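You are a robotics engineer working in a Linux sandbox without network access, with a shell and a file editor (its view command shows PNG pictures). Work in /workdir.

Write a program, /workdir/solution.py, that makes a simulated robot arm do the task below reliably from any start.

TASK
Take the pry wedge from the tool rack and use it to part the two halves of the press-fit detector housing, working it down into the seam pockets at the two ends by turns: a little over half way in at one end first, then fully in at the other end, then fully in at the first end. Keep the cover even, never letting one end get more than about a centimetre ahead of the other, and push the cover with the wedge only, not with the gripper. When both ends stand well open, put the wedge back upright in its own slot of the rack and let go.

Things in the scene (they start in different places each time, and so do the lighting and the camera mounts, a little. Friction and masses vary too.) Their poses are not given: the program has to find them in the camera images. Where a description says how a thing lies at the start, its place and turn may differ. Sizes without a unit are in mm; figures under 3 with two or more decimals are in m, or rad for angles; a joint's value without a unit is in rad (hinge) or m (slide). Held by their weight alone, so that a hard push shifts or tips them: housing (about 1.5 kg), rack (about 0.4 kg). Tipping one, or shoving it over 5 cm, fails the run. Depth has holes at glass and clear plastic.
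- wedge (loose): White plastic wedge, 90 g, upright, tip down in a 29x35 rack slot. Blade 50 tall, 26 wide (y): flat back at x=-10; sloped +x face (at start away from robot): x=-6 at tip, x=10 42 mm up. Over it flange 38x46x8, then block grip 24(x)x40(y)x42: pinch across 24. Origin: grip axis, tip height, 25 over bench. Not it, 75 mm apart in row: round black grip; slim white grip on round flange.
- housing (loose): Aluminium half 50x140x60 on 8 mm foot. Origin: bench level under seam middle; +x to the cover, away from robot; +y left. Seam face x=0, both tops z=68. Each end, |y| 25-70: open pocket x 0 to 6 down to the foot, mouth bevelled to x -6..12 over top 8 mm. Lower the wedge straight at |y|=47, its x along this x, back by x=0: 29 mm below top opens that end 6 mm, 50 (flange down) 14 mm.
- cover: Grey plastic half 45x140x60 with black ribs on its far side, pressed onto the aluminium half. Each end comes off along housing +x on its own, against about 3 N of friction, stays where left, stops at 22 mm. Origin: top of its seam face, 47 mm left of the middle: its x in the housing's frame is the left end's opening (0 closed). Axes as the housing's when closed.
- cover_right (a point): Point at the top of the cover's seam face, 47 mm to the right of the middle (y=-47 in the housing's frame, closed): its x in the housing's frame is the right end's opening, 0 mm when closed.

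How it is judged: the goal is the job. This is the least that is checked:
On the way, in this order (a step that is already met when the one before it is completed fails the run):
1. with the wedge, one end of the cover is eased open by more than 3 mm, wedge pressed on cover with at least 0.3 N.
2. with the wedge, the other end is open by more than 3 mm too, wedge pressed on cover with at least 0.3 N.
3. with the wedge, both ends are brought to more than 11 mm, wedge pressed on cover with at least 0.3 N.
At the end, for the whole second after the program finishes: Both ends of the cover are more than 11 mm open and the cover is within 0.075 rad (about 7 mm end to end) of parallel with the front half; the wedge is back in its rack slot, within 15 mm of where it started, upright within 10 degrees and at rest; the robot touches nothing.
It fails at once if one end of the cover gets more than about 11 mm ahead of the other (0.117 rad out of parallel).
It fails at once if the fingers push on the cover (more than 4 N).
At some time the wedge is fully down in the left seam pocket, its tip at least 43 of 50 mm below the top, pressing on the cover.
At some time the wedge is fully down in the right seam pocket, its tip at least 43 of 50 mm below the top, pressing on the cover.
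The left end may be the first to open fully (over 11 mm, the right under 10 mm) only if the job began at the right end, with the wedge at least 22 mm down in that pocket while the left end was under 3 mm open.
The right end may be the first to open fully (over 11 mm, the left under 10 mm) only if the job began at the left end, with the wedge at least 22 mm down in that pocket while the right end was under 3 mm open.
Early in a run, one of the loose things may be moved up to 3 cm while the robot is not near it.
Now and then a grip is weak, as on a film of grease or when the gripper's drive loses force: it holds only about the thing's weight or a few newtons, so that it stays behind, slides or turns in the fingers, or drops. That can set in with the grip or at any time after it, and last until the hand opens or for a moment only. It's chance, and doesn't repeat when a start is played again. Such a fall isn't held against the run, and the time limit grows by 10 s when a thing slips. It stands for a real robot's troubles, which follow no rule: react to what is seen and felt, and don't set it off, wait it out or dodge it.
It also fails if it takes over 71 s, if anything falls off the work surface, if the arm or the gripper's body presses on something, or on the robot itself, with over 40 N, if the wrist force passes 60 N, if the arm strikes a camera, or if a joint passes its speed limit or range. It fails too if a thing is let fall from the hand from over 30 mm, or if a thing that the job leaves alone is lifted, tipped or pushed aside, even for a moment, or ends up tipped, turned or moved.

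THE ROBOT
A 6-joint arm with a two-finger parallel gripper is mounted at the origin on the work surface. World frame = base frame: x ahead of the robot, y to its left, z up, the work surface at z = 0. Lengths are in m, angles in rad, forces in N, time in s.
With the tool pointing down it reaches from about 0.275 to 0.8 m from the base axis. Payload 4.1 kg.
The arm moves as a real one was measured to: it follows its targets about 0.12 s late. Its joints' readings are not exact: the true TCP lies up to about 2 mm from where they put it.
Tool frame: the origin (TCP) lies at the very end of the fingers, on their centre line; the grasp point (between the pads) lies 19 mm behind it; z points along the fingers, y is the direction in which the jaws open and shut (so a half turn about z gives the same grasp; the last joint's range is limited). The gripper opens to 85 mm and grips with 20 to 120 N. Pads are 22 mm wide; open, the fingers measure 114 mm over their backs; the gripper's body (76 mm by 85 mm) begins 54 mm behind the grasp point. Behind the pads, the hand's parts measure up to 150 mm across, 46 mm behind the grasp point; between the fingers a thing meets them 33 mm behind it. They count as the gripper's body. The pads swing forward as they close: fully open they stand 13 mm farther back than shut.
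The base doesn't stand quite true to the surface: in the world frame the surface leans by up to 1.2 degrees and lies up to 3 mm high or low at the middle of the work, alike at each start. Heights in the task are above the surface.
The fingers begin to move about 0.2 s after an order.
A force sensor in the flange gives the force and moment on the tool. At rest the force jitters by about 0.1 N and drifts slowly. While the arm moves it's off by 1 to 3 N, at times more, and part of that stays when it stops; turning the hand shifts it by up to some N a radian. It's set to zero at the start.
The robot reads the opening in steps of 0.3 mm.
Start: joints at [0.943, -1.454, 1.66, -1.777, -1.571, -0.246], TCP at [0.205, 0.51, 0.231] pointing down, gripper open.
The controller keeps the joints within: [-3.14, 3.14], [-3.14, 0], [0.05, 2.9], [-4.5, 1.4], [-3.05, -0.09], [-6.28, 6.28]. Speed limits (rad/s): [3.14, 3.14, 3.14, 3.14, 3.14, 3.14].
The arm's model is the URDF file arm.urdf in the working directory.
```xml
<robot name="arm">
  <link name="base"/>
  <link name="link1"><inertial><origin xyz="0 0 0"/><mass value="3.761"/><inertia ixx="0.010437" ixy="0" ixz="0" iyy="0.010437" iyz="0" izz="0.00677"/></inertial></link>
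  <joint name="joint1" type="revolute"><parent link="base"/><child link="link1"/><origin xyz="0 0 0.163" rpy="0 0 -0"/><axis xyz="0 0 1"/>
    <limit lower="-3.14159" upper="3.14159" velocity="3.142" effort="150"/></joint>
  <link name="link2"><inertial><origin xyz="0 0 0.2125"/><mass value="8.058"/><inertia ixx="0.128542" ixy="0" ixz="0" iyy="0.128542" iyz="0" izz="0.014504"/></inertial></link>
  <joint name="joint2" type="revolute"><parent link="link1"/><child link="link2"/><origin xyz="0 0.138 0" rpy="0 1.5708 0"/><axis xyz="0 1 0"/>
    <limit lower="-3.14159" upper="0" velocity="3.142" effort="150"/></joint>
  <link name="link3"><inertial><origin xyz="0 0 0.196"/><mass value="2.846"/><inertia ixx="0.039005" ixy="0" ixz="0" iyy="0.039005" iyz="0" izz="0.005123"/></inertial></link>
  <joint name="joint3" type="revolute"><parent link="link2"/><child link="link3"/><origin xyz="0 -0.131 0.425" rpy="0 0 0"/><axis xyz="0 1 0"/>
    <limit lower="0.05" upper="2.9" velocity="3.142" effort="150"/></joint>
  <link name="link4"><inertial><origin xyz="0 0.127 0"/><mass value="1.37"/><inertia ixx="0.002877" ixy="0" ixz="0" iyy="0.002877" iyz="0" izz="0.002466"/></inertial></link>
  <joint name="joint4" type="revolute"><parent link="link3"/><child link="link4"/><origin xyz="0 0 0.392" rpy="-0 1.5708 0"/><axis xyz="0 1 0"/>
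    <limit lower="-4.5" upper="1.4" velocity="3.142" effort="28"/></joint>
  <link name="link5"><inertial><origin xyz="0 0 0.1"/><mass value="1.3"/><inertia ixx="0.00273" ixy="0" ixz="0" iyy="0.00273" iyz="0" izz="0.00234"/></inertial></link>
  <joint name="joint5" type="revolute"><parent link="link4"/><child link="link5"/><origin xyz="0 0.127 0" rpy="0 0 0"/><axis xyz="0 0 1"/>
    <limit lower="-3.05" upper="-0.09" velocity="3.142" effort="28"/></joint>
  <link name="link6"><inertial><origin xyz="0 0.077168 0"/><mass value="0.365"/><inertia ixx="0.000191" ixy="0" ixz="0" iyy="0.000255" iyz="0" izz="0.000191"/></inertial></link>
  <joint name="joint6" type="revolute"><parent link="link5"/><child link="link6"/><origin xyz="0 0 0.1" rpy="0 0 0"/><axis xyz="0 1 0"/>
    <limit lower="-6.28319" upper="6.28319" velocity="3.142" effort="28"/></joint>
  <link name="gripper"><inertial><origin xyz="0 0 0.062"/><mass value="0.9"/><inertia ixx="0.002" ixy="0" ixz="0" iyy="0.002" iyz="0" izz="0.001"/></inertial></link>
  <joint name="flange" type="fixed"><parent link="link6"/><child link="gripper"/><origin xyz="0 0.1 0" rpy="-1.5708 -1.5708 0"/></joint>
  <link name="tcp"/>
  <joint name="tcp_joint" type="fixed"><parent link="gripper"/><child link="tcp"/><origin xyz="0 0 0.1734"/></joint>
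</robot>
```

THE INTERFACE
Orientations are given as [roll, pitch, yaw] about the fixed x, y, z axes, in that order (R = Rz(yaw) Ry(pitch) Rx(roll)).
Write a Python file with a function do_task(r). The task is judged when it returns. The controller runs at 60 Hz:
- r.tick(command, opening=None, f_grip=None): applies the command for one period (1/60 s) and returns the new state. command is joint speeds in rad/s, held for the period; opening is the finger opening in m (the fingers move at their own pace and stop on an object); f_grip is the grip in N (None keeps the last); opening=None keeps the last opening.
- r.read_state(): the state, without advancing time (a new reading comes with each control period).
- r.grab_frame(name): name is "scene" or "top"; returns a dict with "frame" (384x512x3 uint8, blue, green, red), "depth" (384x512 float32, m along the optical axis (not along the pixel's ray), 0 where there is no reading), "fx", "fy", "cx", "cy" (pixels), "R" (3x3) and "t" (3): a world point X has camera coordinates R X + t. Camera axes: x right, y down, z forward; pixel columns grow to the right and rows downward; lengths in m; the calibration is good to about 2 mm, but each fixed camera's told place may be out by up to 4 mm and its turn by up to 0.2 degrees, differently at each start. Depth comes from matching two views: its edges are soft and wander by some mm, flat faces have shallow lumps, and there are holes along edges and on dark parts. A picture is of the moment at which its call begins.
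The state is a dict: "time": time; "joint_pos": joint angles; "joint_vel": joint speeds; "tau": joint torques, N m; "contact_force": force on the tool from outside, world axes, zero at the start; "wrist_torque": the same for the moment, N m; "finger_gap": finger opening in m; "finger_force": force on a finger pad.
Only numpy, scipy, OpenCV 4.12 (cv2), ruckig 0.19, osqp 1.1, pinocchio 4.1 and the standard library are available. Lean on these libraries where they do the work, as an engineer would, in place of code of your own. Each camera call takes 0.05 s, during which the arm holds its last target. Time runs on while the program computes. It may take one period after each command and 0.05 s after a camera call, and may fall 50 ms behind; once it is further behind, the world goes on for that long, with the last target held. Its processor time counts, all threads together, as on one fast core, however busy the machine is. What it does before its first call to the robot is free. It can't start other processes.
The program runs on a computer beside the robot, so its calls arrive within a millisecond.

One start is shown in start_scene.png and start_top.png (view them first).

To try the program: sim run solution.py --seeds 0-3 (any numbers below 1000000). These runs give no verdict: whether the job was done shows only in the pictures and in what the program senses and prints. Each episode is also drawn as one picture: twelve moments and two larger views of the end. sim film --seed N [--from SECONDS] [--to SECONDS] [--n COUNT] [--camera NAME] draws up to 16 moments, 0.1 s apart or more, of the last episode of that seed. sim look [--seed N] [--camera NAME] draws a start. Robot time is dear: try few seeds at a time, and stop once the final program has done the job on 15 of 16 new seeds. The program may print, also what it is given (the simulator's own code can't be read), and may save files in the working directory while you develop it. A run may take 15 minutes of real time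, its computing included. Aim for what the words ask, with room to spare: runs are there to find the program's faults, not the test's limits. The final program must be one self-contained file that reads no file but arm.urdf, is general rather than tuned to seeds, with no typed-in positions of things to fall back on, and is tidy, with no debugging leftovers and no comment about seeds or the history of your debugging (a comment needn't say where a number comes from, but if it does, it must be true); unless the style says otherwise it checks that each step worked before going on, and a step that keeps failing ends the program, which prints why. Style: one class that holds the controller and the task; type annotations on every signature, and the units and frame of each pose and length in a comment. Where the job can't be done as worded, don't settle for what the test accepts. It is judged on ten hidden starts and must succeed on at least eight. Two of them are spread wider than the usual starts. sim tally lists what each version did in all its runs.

View /workdir/start_scene.png

View /workdir/start_top.png

```bash
cd /workdir; ls -la; sim --help; sim run --help; sim look --help; sim film --help; nproc; python3 -c "import matplotlib; print(1)"
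```

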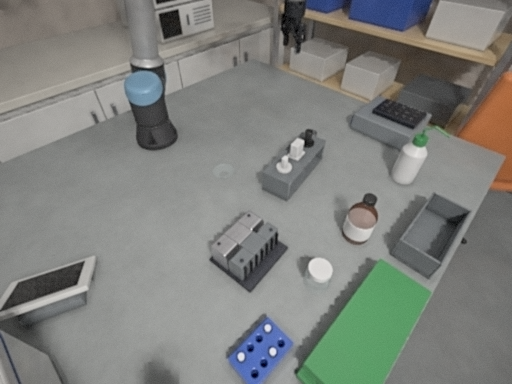

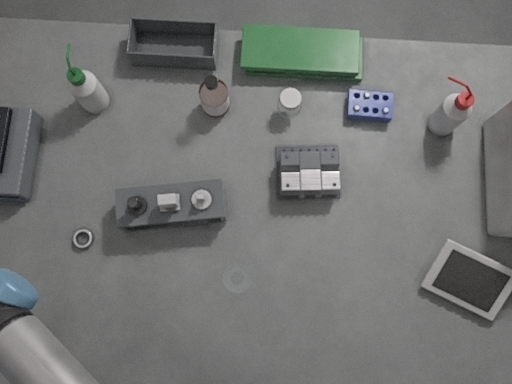

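```text
total 520
drwxr-xr-x  3 agent agent   4096 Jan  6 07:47 .
drwxr-xr-x 23 root  root    4096 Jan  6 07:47 ..
-rw-r--r--  1 agent agent   2853 Jan  1  1970 arm.urdf
drwxr-xr-x  2 agent agent   4096 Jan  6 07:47 pics
-rw-r--r--  1 agent agent 268157 Jan  1  1970 start_scene.png
-rw-r--r--  1 agent agent 242226 Jan  1  1970 start_top.png
usage: sim [-h] {run,look,film,tally} ...

positional arguments:
  {run,look,film,tally}

options:
  -h, --help            show this help message and exit
usage: sim run [-h] [--seeds SEEDS] [--film] program

positional arguments:
  program

options:
  -h, --help     show this help message and exit
  --seeds SEEDS
  --film
usage: sim look [-h] [--seed SEED] [--camera CAMERA]

options:
  -h, --help       show this help message and exit
  --seed SEED
  --camera CAMERA
usage: sim film [-h] [--seed SEED] [--from START] [--to STOP] [--n N]
                [--camera CAMERA]

options:
  -h, --help       show this help message and exit
  --seed SEED
  --from START
  --to STOP
  --n N
  --camera CAMERA
4
Traceback (most recent call last):
  File "<string>", line 1, in <module>
    import matplotlib; print(1)
    ^^^^^^^^^^^^^^^^^
ModuleNotFoundError: No module named 'matplotlib'
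```

```bash
cd /workdir; mkdir -p data; cat > cap.py <<'E'
import numpy as np, pickle, os, glob
def do_task(r):
    n=len(glob.glob('data/cap*.pkl'))
    out={'s':r.read_state(),'f':[]}
    for i in range(3):
        out['f'].append({c:r.grab_frame(c) for c in('scene','top')})
    import time
    name='data/cap_%d.pkl'%int(out['f'][0]['top']['frame'].astype(np.int64).sum())
    pickle.dump(out,open(name,'wb'))
    print(name,out['s'])
    for c in('scene','top'):
        f=out['f'][0][c]; print(c,f['fx'],f['fy'],f['cx'],f['cy'],f['R'],-f['R'].T@f['t'])
E
sim run cap.py --seeds 0-5; ls data pics; python3 -c "import cv2,scipy,pinocchio,ruckig;print('ok')"
```

```text
seed 0: ran (1.6 s)
  peaks (forces smoothed over 0.04 s; joint_speed as a share of its limit): {'wrist_N': 0.03, 'joint_speed': 0.0}
  printed:
    data/cap_79144676.pkl {'time': 0.0, 'joint_pos': array([ 0.942876, -1.453512,  1.660044, -1.777296, -1.5708  , -0.246156]), 'joint_vel': array([ 0.0019494 , -0.00111373, -0.00346112, -0.00205632, -0.00327846,
           -0.00026621]), 'tau': array([-1.09459621e-02, -2.81875099e+01, -2.26513678e+01, -2.52076880e+00,
           -2.15207689e-03,  3.62046630e-03]), 'contact_force': array([0., 0., 0.]), 'wrist_torque': array([-5.24791348e-05, -7.38398192e-04,  4.46664746e-04]), 'finger_force': 0.0, 'finger_gap': 0.085536}
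    scene 285.3898973859681 285.3898973859681 255.43122076502203 190.3202724408086 [[ 0.73458376  0.67849275  0.00585511]
     [ 0.51304191 -0.54976647 -0.65920014]
     [-0.44404358  0.48724163 -0.75194474]] [ 0.87249076 -0.38289851  0.64745403]
    top 498.79009580496995 498.79009580496995 255.85156522393402 189.98252162075548 [[-0.02442464 -0.99966545 -0.00851049]
     [-0.9783755   0.02565174 -0.20523979]
     [ 0.20538943  0.00331355 -0.97867472]] [ 0.30439143 -0.02286142  1.18969162]
seed 1: ran (1.6 s)
  peaks (forces smoothed over 0.04 s; joint_speed as a share of its limit): {'wrist_N': 0.03, 'joint_speed': 0.0}
  printed:
    data/cap_76558111.pkl {'time': 0.0, 'joint_pos': array([ 0.9429  , -1.453488,  1.660008, -1.77732 , -1.570788, -0.246084]), 'joint_vel': array([-0.00073869,  0.00078119, -0.0028878 , -0.00060029,  0.00420164,
            0.00312554]), 'tau': array([-8.97738557e-03, -2.81994138e+01, -2.26468748e+01, -2.51942066e+00,
            7.87935119e-03,  8.44294051e-03]), 'contact_force': array([0., 0., 0.]), 'wrist_torque': array([0.00855846, 0.00570531, 0.00322492]), 'finger_force': 0.0, 'finger_gap': 0.085536}
    scene 285.3898973859681 285.3898973859681 255.43122076502203 190.3202724408086 [[ 0.7549963   0.65566439  0.00920889]
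     [ 0.47366805 -0.53560871 -0.69911508]
     [-0.4534525   0.53219125 -0.71494986]] [ 0.87483174 -0.40692827  0.61239867]
    top 498.79009580496995 498.79009580496995 255.85156522393402 189.98252162075548 [[-0.0408228  -0.99907544 -0.01348209]
     [-0.97639821  0.04275306 -0.21170429]
     [ 0.21208496  0.00452152 -0.97724077]] [ 0.28846721 -0.01351236  1.21304992]
seed 2: ran (1.6 s)
  peaks (forces smoothed over 0.04 s; joint_speed as a share of its limit): {'wrist_N': 0.03, 'joint_speed': 0.0}
  printed:
    data/cap_76451021.pkl {'time': 0.0, 'joint_pos': array([ 0.942936, -1.453488,  1.66002 , -1.777296, -1.570824, -0.24606 ]), 'joint_vel': array([-0.00122344, -0.00164578,  0.00290355,  0.00096401,  0.00231812,
           -0.00312448]), 'tau': array([-1.09133506e-02, -2.82074158e+01, -2.26517226e+01, -2.52094977e+00,
           -1.32836207e-03, -6.54982509e-03]), 'contact_force': array([0., 0., 0.]), 'wrist_torque': array([-0.00013138,  0.00124336,  0.00093761]), 'finger_force': 0.0, 'finger_gap': 0.085536}
    scene 285.3898973859681 285.3898973859681 255.43122076502203 190.3202724408086 [[ 0.72411723  0.68954432 -0.01352289]
     [ 0.51256862 -0.55118004 -0.65838741]
     [-0.46144084  0.46981826 -0.75255774]] [ 0.89184297 -0.37688157  0.63432583]
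    top 498.79009580496995 498.79009580496995 255.85156522393402 189.98252162075548 [[-0.10883044 -0.99405459 -0.00337862]
     [-0.97227725  0.10715262 -0.20783472]
     [ 0.20696108 -0.01933379 -0.97815812]] [0.29798012 0.00388842 1.21780753]
seed 3: ran (1.6 s)
  peaks (forces smoothed over 0.04 s; joint_speed as a share of its limit): {'wrist_N': 0.03, 'joint_speed': 0.0}
  printed:
    data/cap_77276233.pkl {'time': 0.0, 'joint_pos': array([ 0.942912, -1.453488,  1.659996, -1.777296, -1.570752, -0.246096]), 'joint_vel': array([-0.0018636 ,  0.00203815,  0.00085702,  0.00173779, -0.00080517,
           -0.00221163]), 'tau': array([-1.85112551e-02, -2.82208599e+01, -2.26537677e+01, -2.51076525e+00,
            2.95540409e-03, -1.31252593e-03]), 'contact_force': array([0., 0., 0.]), 'wrist_torque': array([-0.0067376 ,  0.00105529,  0.00513624]), 'finger_force': 0.0, 'finger_gap': 0.085536}
    scene 285.3898973859681 285.3898973859681 255.43122076502203 190.3202724408086 [[ 7.30385014e-01  6.83035408e-01  6.02337653e-04]
     [ 5.09685923e-01 -5.44431052e-01 -6.66194483e-01]
     [-4.54706489e-01  4.86885470e-01 -7.45777814e-01]] [ 0.89101442 -0.39417383  0.63626596]
    top 498.79009580496995 498.79009580496995 255.85156522393402 189.98252162075548 [[ 0.02298792 -0.99964214 -0.01368047]
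     [-0.98361488 -0.02016761 -0.17915089]
     [ 0.17881088  0.01757462 -0.98372649]] [ 0.31229417 -0.01222882  1.21681599]
seed 4: ran (1.6 s)
  peaks (forces smoothed over 0.04 s; joint_speed as a share of its limit): {'wrist_N': 0.03, 'joint_speed': 0.0}
  printed:
    data/cap_75473869.pkl {'time': 0.0, 'joint_pos': array([ 0.942912, -1.453488,  1.66002 , -1.777272, -1.570788, -0.246108]), 'joint_vel': array([-0.00041927,  0.00101644, -0.00067404, -0.00217362, -0.00183138,
            0.00065845]), 'tau': array([-1.24965042e-02, -2.82144593e+01, -2.26538084e+01, -2.51734982e+00,
           -9.44684662e-03, -4.97833605e-03]), 'contact_force': array([0., 0., 0.]), 'wrist_torque': array([ 0.0011952 , -0.00223542,  0.01046065]), 'finger_force': 0.0, 'finger_gap': 0.085536}
    scene 285.3898973859681 285.3898973859681 255.43122076502203 190.3202724408086 [[ 0.71800517  0.69601361 -0.00579948]
     [ 0.50234979 -0.5239536  -0.68783524]
     [-0.48178134  0.49095589 -0.72584368]] [ 0.88789712 -0.36856651  0.63479559]
    top 498.79009580496995 498.79009580496995 255.85156522393402 189.98252162075548 [[ 0.0910615  -0.99583566 -0.00437578]
     [-0.9723267  -0.08796076 -0.21643405]
     [ 0.21514785  0.02396349 -0.97628743]] [ 0.29060496 -0.02556155  1.21491708]
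seed 5: ran (1.6 s)
  peaks (forces smoothed over 0.04 s; joint_speed as a share of its limit): {'wrist_N': 0.03, 'joint_speed': 0.0}
  printed:
    data/cap_72414685.pkl {'time': 0.0, 'joint_pos': array([ 0.942912, -1.453512,  1.660008, -1.777344, -1.570776, -0.246132]), 'joint_vel': array([ 0.00106184,  0.00419841, -0.00146349, -0.00390796,  0.00116078,
           -0.00032733]), 'tau': array([-1.15985686e-02, -2.82310972e+01, -2.26629009e+01, -2.51316573e+00,
           -1.18833098e-02,  4.21562860e-03]), 'contact_force': array([0., 0., 0.]), 'wrist_torque': array([-0.01006724, -0.00354076, -0.00085888]), 'finger_force': 0.0, 'finger_gap': 0.085536}
    scene 285.3898973859681 285.3898973859681 255.43122076502203 190.3202724408086 [[ 0.7462976   0.66538611  0.01735576]
     [ 0.50072804 -0.54405592 -0.67325671]
     [-0.43853316  0.51114038 -0.7392051 ]] [ 0.87797774 -0.39700996  0.6355779 ]
    top 498.79009580496995 498.79009580496995 255.85156522393402 189.98252162075548 [[-0.10773493 -0.99413476 -0.00944782]
     [-0.97379369  0.10743562 -0.20045807]
     [ 0.20029737 -0.0123961  -0.97965673]] [ 0.29919957 -0.00155146  1.20317132]
6 run
data:
cap_72414685.pkl
cap_75473869.pkl
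cap_76451021.pkl
cap_76558111.pkl
cap_77276233.pkl
cap_79144676.pkl

pics:
ok
```

```bash
cd /workdir; i=0; for n in 79144676 76558111 76451021 77276233 75473869 72414685; do mv data/cap_$n.pkl data/s$i.pkl; i=$((i+1)); done
cat > v.py <<'E'
import pickle,numpy as np,cv2
def cloud(f):
    d=f['depth'];v,u=np.mgrid[:384,:512]
    P=np.stack([(u-f['cx'])/f['fx']*d,(v-f['cy'])/f['fy']*d,d],-1)
    return (P-f['t'])@f['R']
if __name__=='__main__':
  D=[pickle.load(open(f'data/s{i}.pkl','rb')) for i in range(6)]
  for c in('top','scene'):
    im=[d['f'][0][c]['frame'] for d in D]
    cv2.imwrite(f'all_{c}.png',np.vstack([np.hstack(im[:3]),np.hstack(im[3:])]))
  f=D[0]['f'][0]['top'];z=cloud(f)[...,2]
  h=cv2.applyColorMap(np.clip((z+.01)/.14*255,0,255).astype(np.uint8),cv2.COLORMAP_TURBO);h[f['depth']==0]=0
  cv2.imwrite('h.png',cv2.resize(np.hstack([f['frame'],h]),None,fx=2,fy=2))
E
python3 v.py
```

View /workdir/all_top.png

View /workdir/all_scene.png

View /workdir/h.png

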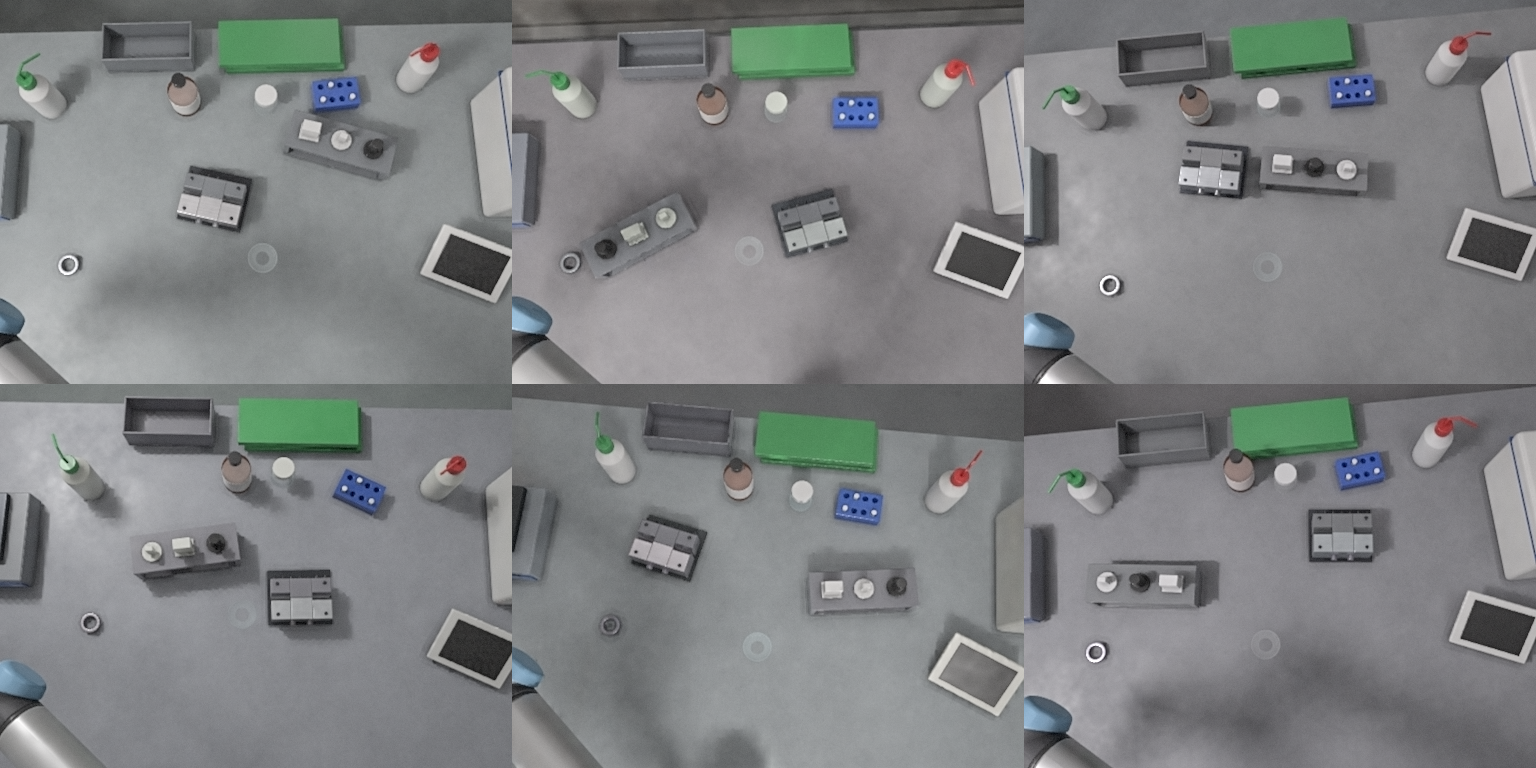

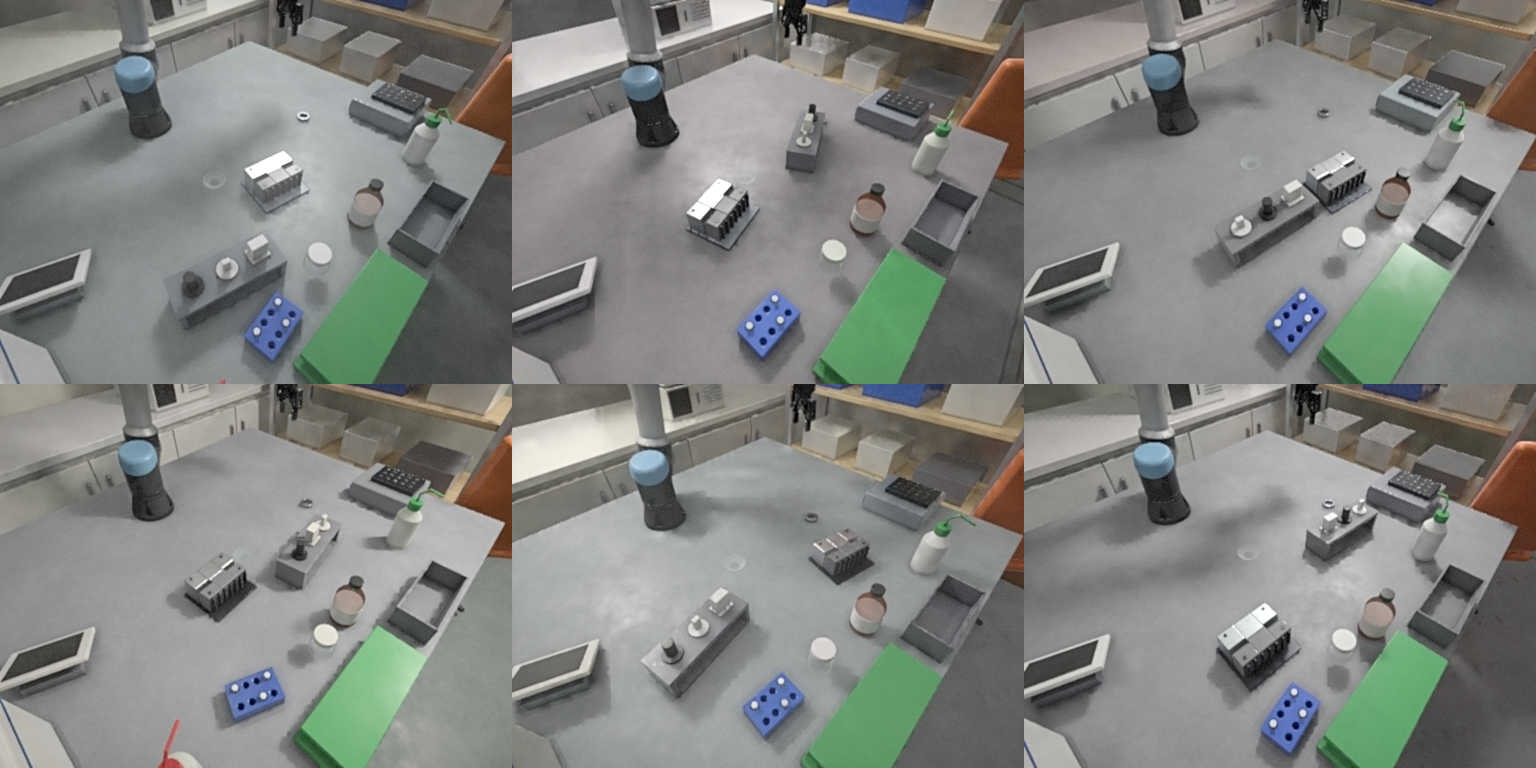

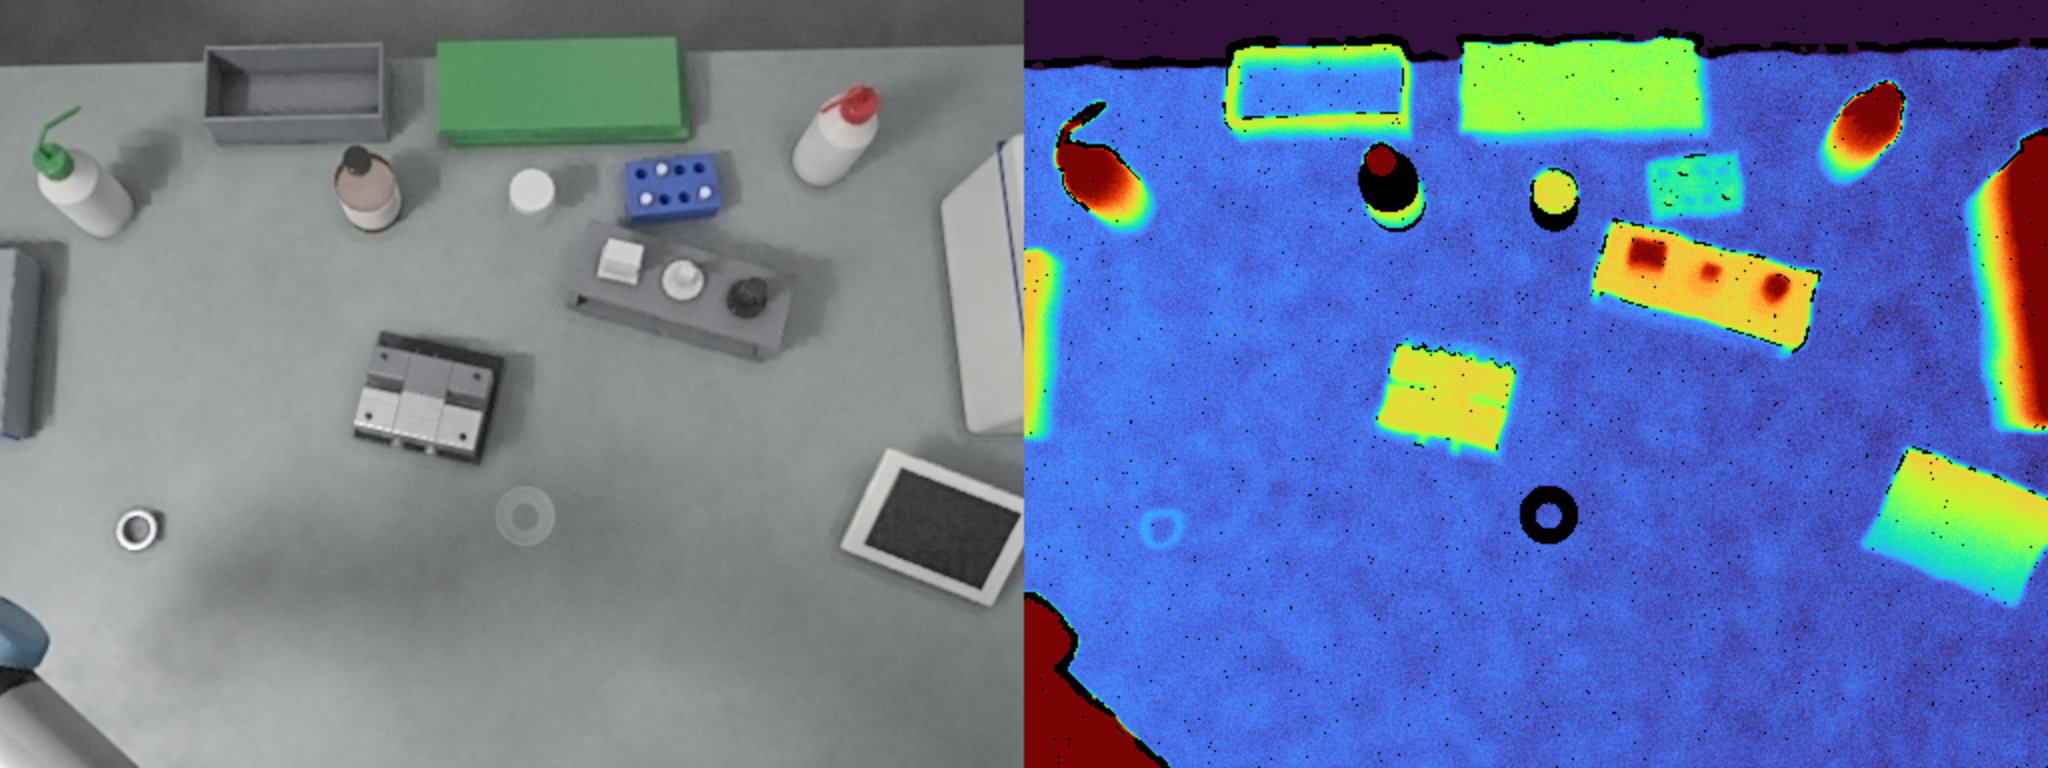

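```bash
cd /workdir; cat > v2.py <<'E'
from v import *
D=[pickle.load(open(f'data/s{i}.pkl','rb')) for i in range(6)]
H=[(213,198),(298,222),(188,168),(300,213),(155,163),(317,151)]
W=[(310,131),(123,233),(258,164),(183,163),(320,205),(147,198)]
for nm,C,hw in(('H',H,45),('W',W,30)):
  rows=[]
  for d,(u,v) in zip(D,C):
    f=d['f'][0]['top'];im=np.mean([g['top']['frame'] for g in d['f']],0).astype(np.uint8)
    z=cloud(f)[...,2]
    lo,hi=(0.04,.085) if nm=='H' else (.06,.135)
    h=cv2.applyColorMap(np.clip((z-lo)/(hi-lo)*255,0,255).astype(np.uint8),cv2.COLORMAP_TURBO);h[f['depth']==0]=0
    rows.append(np.hstack([cv2.resize(a[v-hw:v+hw,u-hw:u+hw],(450,450),interpolation=i) for a,i in((im,cv2.INTER_CUBIC),(h,cv2.INTER_NEAREST))]))
  cv2.imwrite(nm+'.png',np.hstack([np.vstack(rows[:3]),np.vstack(rows[3:])]))
E
python3 v2.py; sim look --seed 0 --camera scene; ls pics
```

View /workdir/H.png

View /workdir/W.png

```text
picture: /workdir/pics/look_1.png
look_1.png
```

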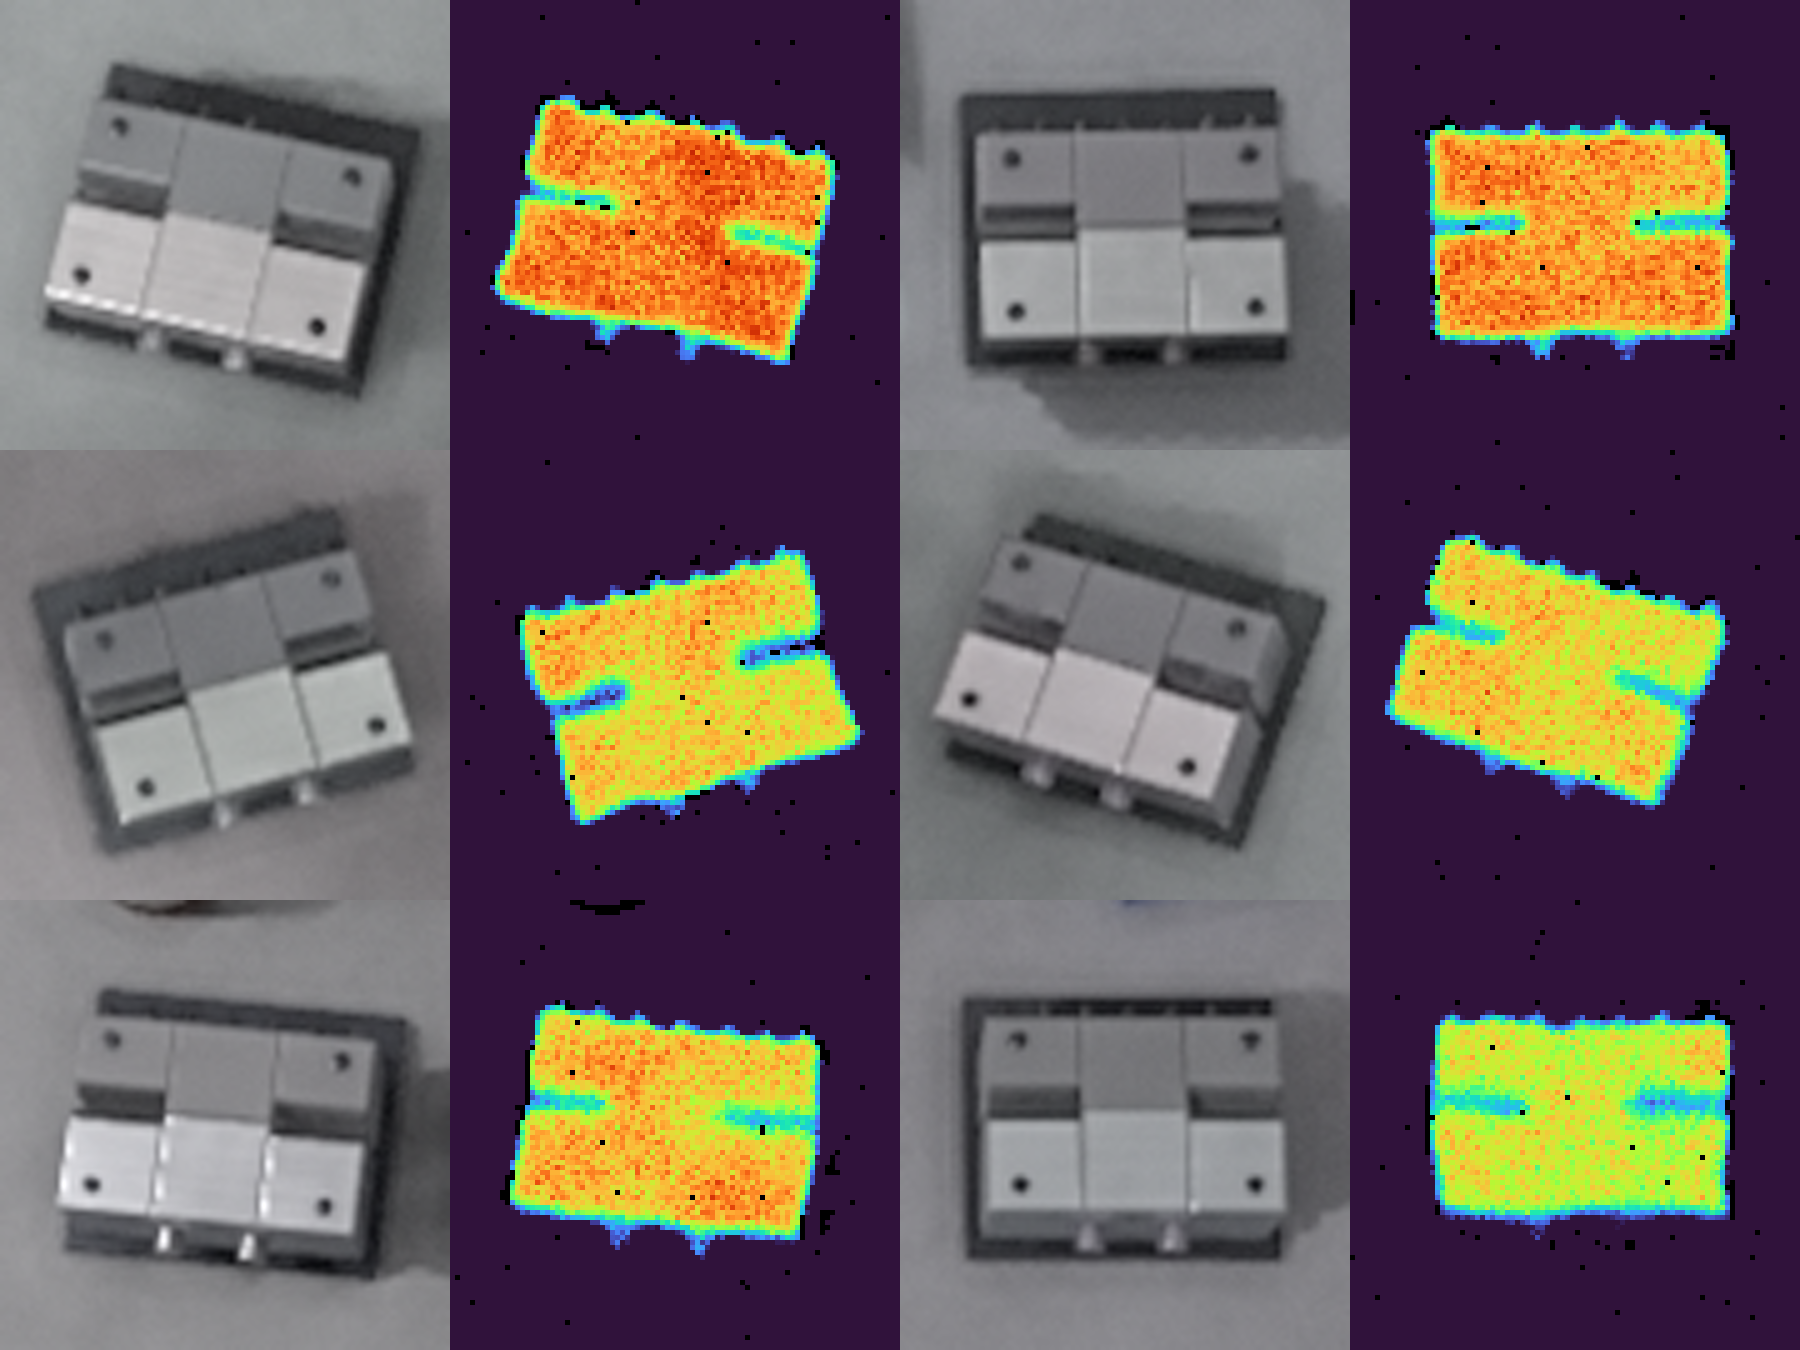

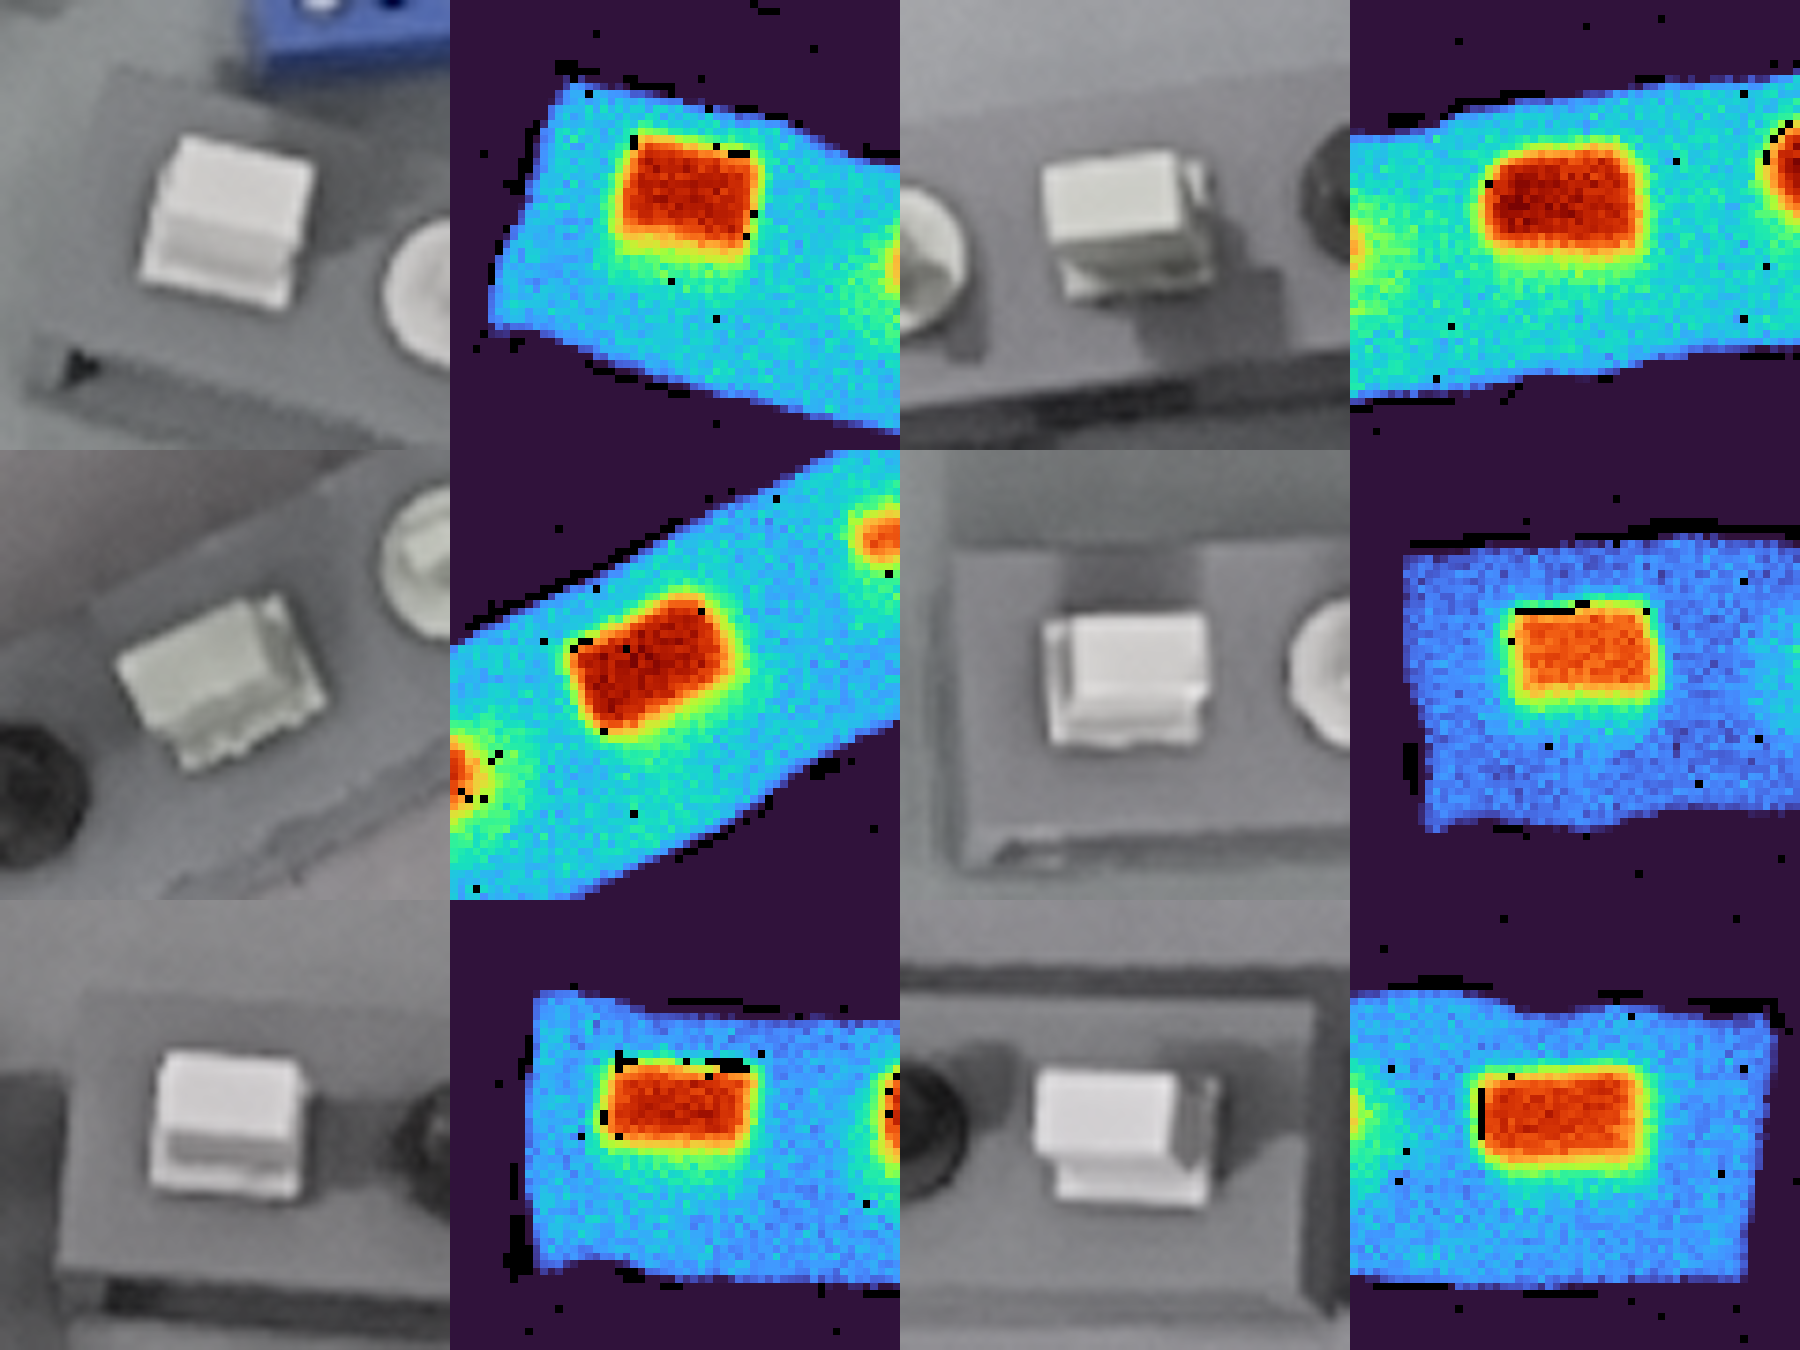

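```bash
cd /workdir; cat > p1.py <<'E'
from v import *
import time
D=[pickle.load(open(f'data/s{i}.pkl','rb')) for i in range(6)]
def plane(f):
    P=cloud(f)[::3,::3][f['depth'][::3,::3]>0]
    P=P[(abs(P[:,2])<.025)&(P[:,0]>.2)&(P[:,0]<.75)&(abs(P[:,1])<.4)]
    A=np.c_[P[:,0]-.5,P[:,1],np.ones(len(P))];k=np.ones(len(P),bool)
    for tol in(.008,.005,.004,.004):
        c=np.linalg.lstsq(A[k],P[k,2],rcond=None)[0];k=abs(A@c-P[:,2])<tol
    return c,np.std((A@c-P[:,2])[k])
def rect(f,T,xs,ys,z,img=None):
    X,Y=np.meshgrid(xs,ys,indexing='ij');P=np.stack([X,Y,np.full_like(X,z)],-1)@T[:3,:3].T+T[:3,3]
    C=P@f['R'].T+f['t']
    return cv2.remap(f['frame'] if img is None else img,(C[...,0]/C[...,2]*f['fx']+f['cx']).astype('f'),(C[...,1]/C[...,2]*f['fy']+f['cy']).astype('f'),cv2.INTER_CUBIC)
def frame(c,x,y,yaw):
    n=np.array([-c[0],-c[1],1]);n/=np.linalg.norm(n);a=np.array([np.cos(yaw),np.sin(yaw),0]);a-=n*(a@n);a/=np.linalg.norm(a)
    T=np.eye(4);T[:3,:3]=np.c_[a,np.cross(n,a),n];T[:3,3]=x,y,c[0]*(x-.5)+c[1]*y+c[2];return T
if __name__=='__main__':
  rows=[];rows2=[]
  for d in D:
    cs={c:plane(d['f'][0][c]) for c in('top','scene')}
    print({c:(np.round(v[0]*1000,1),round(v[1]*1000,2)) for c,v in cs.items()})
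    f=d['f'][0]['top'];P=cloud(f);c=cs['top'][0];h=P[...,2]-(c[0]*(P[...,0]-.5)+c[1]*P[...,1]+c[2])
    m=((h>.058)&(f['depth']>0)).astype(np.uint8);n,l=cv2.connectedComponents(m)
    for i in range(1,n):
        k=l==i
        if k.sum()<1500:continue
        (x,y),(a,b),an=cv2.minAreaRect(P[k][:,:2].astype('f'))
        if a>b:a,b,an=b,a,an+90
        an=(an+90)%180-90
        if .3<x<.7 and abs(y)<.4:
            print('  ',np.round([x,y,a,b,an,np.median(h[k])],4))
            r=[rect(d['f'][0][cn],frame(cs[cn][0],x,y,np.radians(an)),np.arange(.08,-.08,-.0005),np.arange(.1,-.1,-.0005),.068) if b<.2 else rect(d['f'][0][cn],frame(cs[cn][0],x,y,np.radians(an)),np.arange(.08,-.08,-.0007),np.arange(.14,-.14,-.0007),.075) for cn in('top','scene')]
            (rows if b<.2 else rows2).append(np.hstack(r))
  cv2.imwrite('H.png',np.hstack([np.vstack(rows[:3]),np.vstack(rows[3:])]))
  cv2.imwrite('W.png',np.hstack([np.vstack(rows2[:3]),np.vstack(rows2[3:])]))
  f=D[0]['f'];print(np.std(f[0]['top']['frame'].astype(float)-f[1]['top']['frame']),np.median(abs(f[0]['top']['depth']-f[1]['top']['depth'])))
E
python3 p1.py
```

View /workdir/H.png

View /workdir/W.png

```text
{'top': (array([0.8, 7.3, 6.1]), np.float64(1.95)), 'scene': (array([-3.1,  8.3,  7.7]), np.float64(1.41))}
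   [  0.6524  -0.2198   0.0951   0.2518 -17.7852   0.0757]
   [  0.5247   0.0841   0.0964   0.1363 -13.34     0.0669]
{'top': (array([-1.8,  8.9,  1.8]), np.float64(1.97)), 'scene': (array([1.2, 7.2, 0.4]), np.float64(1.35))}
   [ 0.4472  0.2994  0.0926  0.2538 26.3311  0.0767]
   [ 0.4569 -0.1084  0.0992  0.1364 14.3063  0.0671]
{'top': (array([3. , 6.2, 1.2]), np.float64(1.98)), 'scene': (array([-0.6,  9.1,  2.1]), np.float64(1.36))}
   [  0.6158   0.1402   0.0976   0.1395 -13.1724   0.0668]
   [  0.5875  -0.1055   0.0956   0.2521 -10.4398   0.0764]
{'top': (array([0.3, 3.7, 5.3]), np.float64(2.0)), 'scene': (array([1.6, 4.9, 0.2]), np.float64(1.35))}
   [ 0.5813  0.1794  0.0936  0.2512 10.2373  0.0765]
   [ 0.4675 -0.0977  0.0945  0.1349  1.6715  0.067 ]
{'top': (array([ 0. ,  7.7, -2.1]), np.float64(1.99)), 'scene': (array([-3.4,  5.2,  6.4]), np.float64(1.36))}
   [  0.5931   0.262    0.0982   0.1442 -11.9278   0.0677]
   [ 0.5299 -0.2225  0.0935  0.2555  7.1877  0.0759]
{'top': (array([ 0.1,  7.7, -0.9]), np.float64(1.97)), 'scene': (array([-0.8,  3.6,  4.3]), np.float64(1.35))}
   [ 0.6163 -0.1735  0.0956  0.1423 -6.1587  0.0668]
   [ 0.5453  0.3072  0.0939  0.2586 -6.3369  0.0758]
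2.4408251599162836 0.002471149
```

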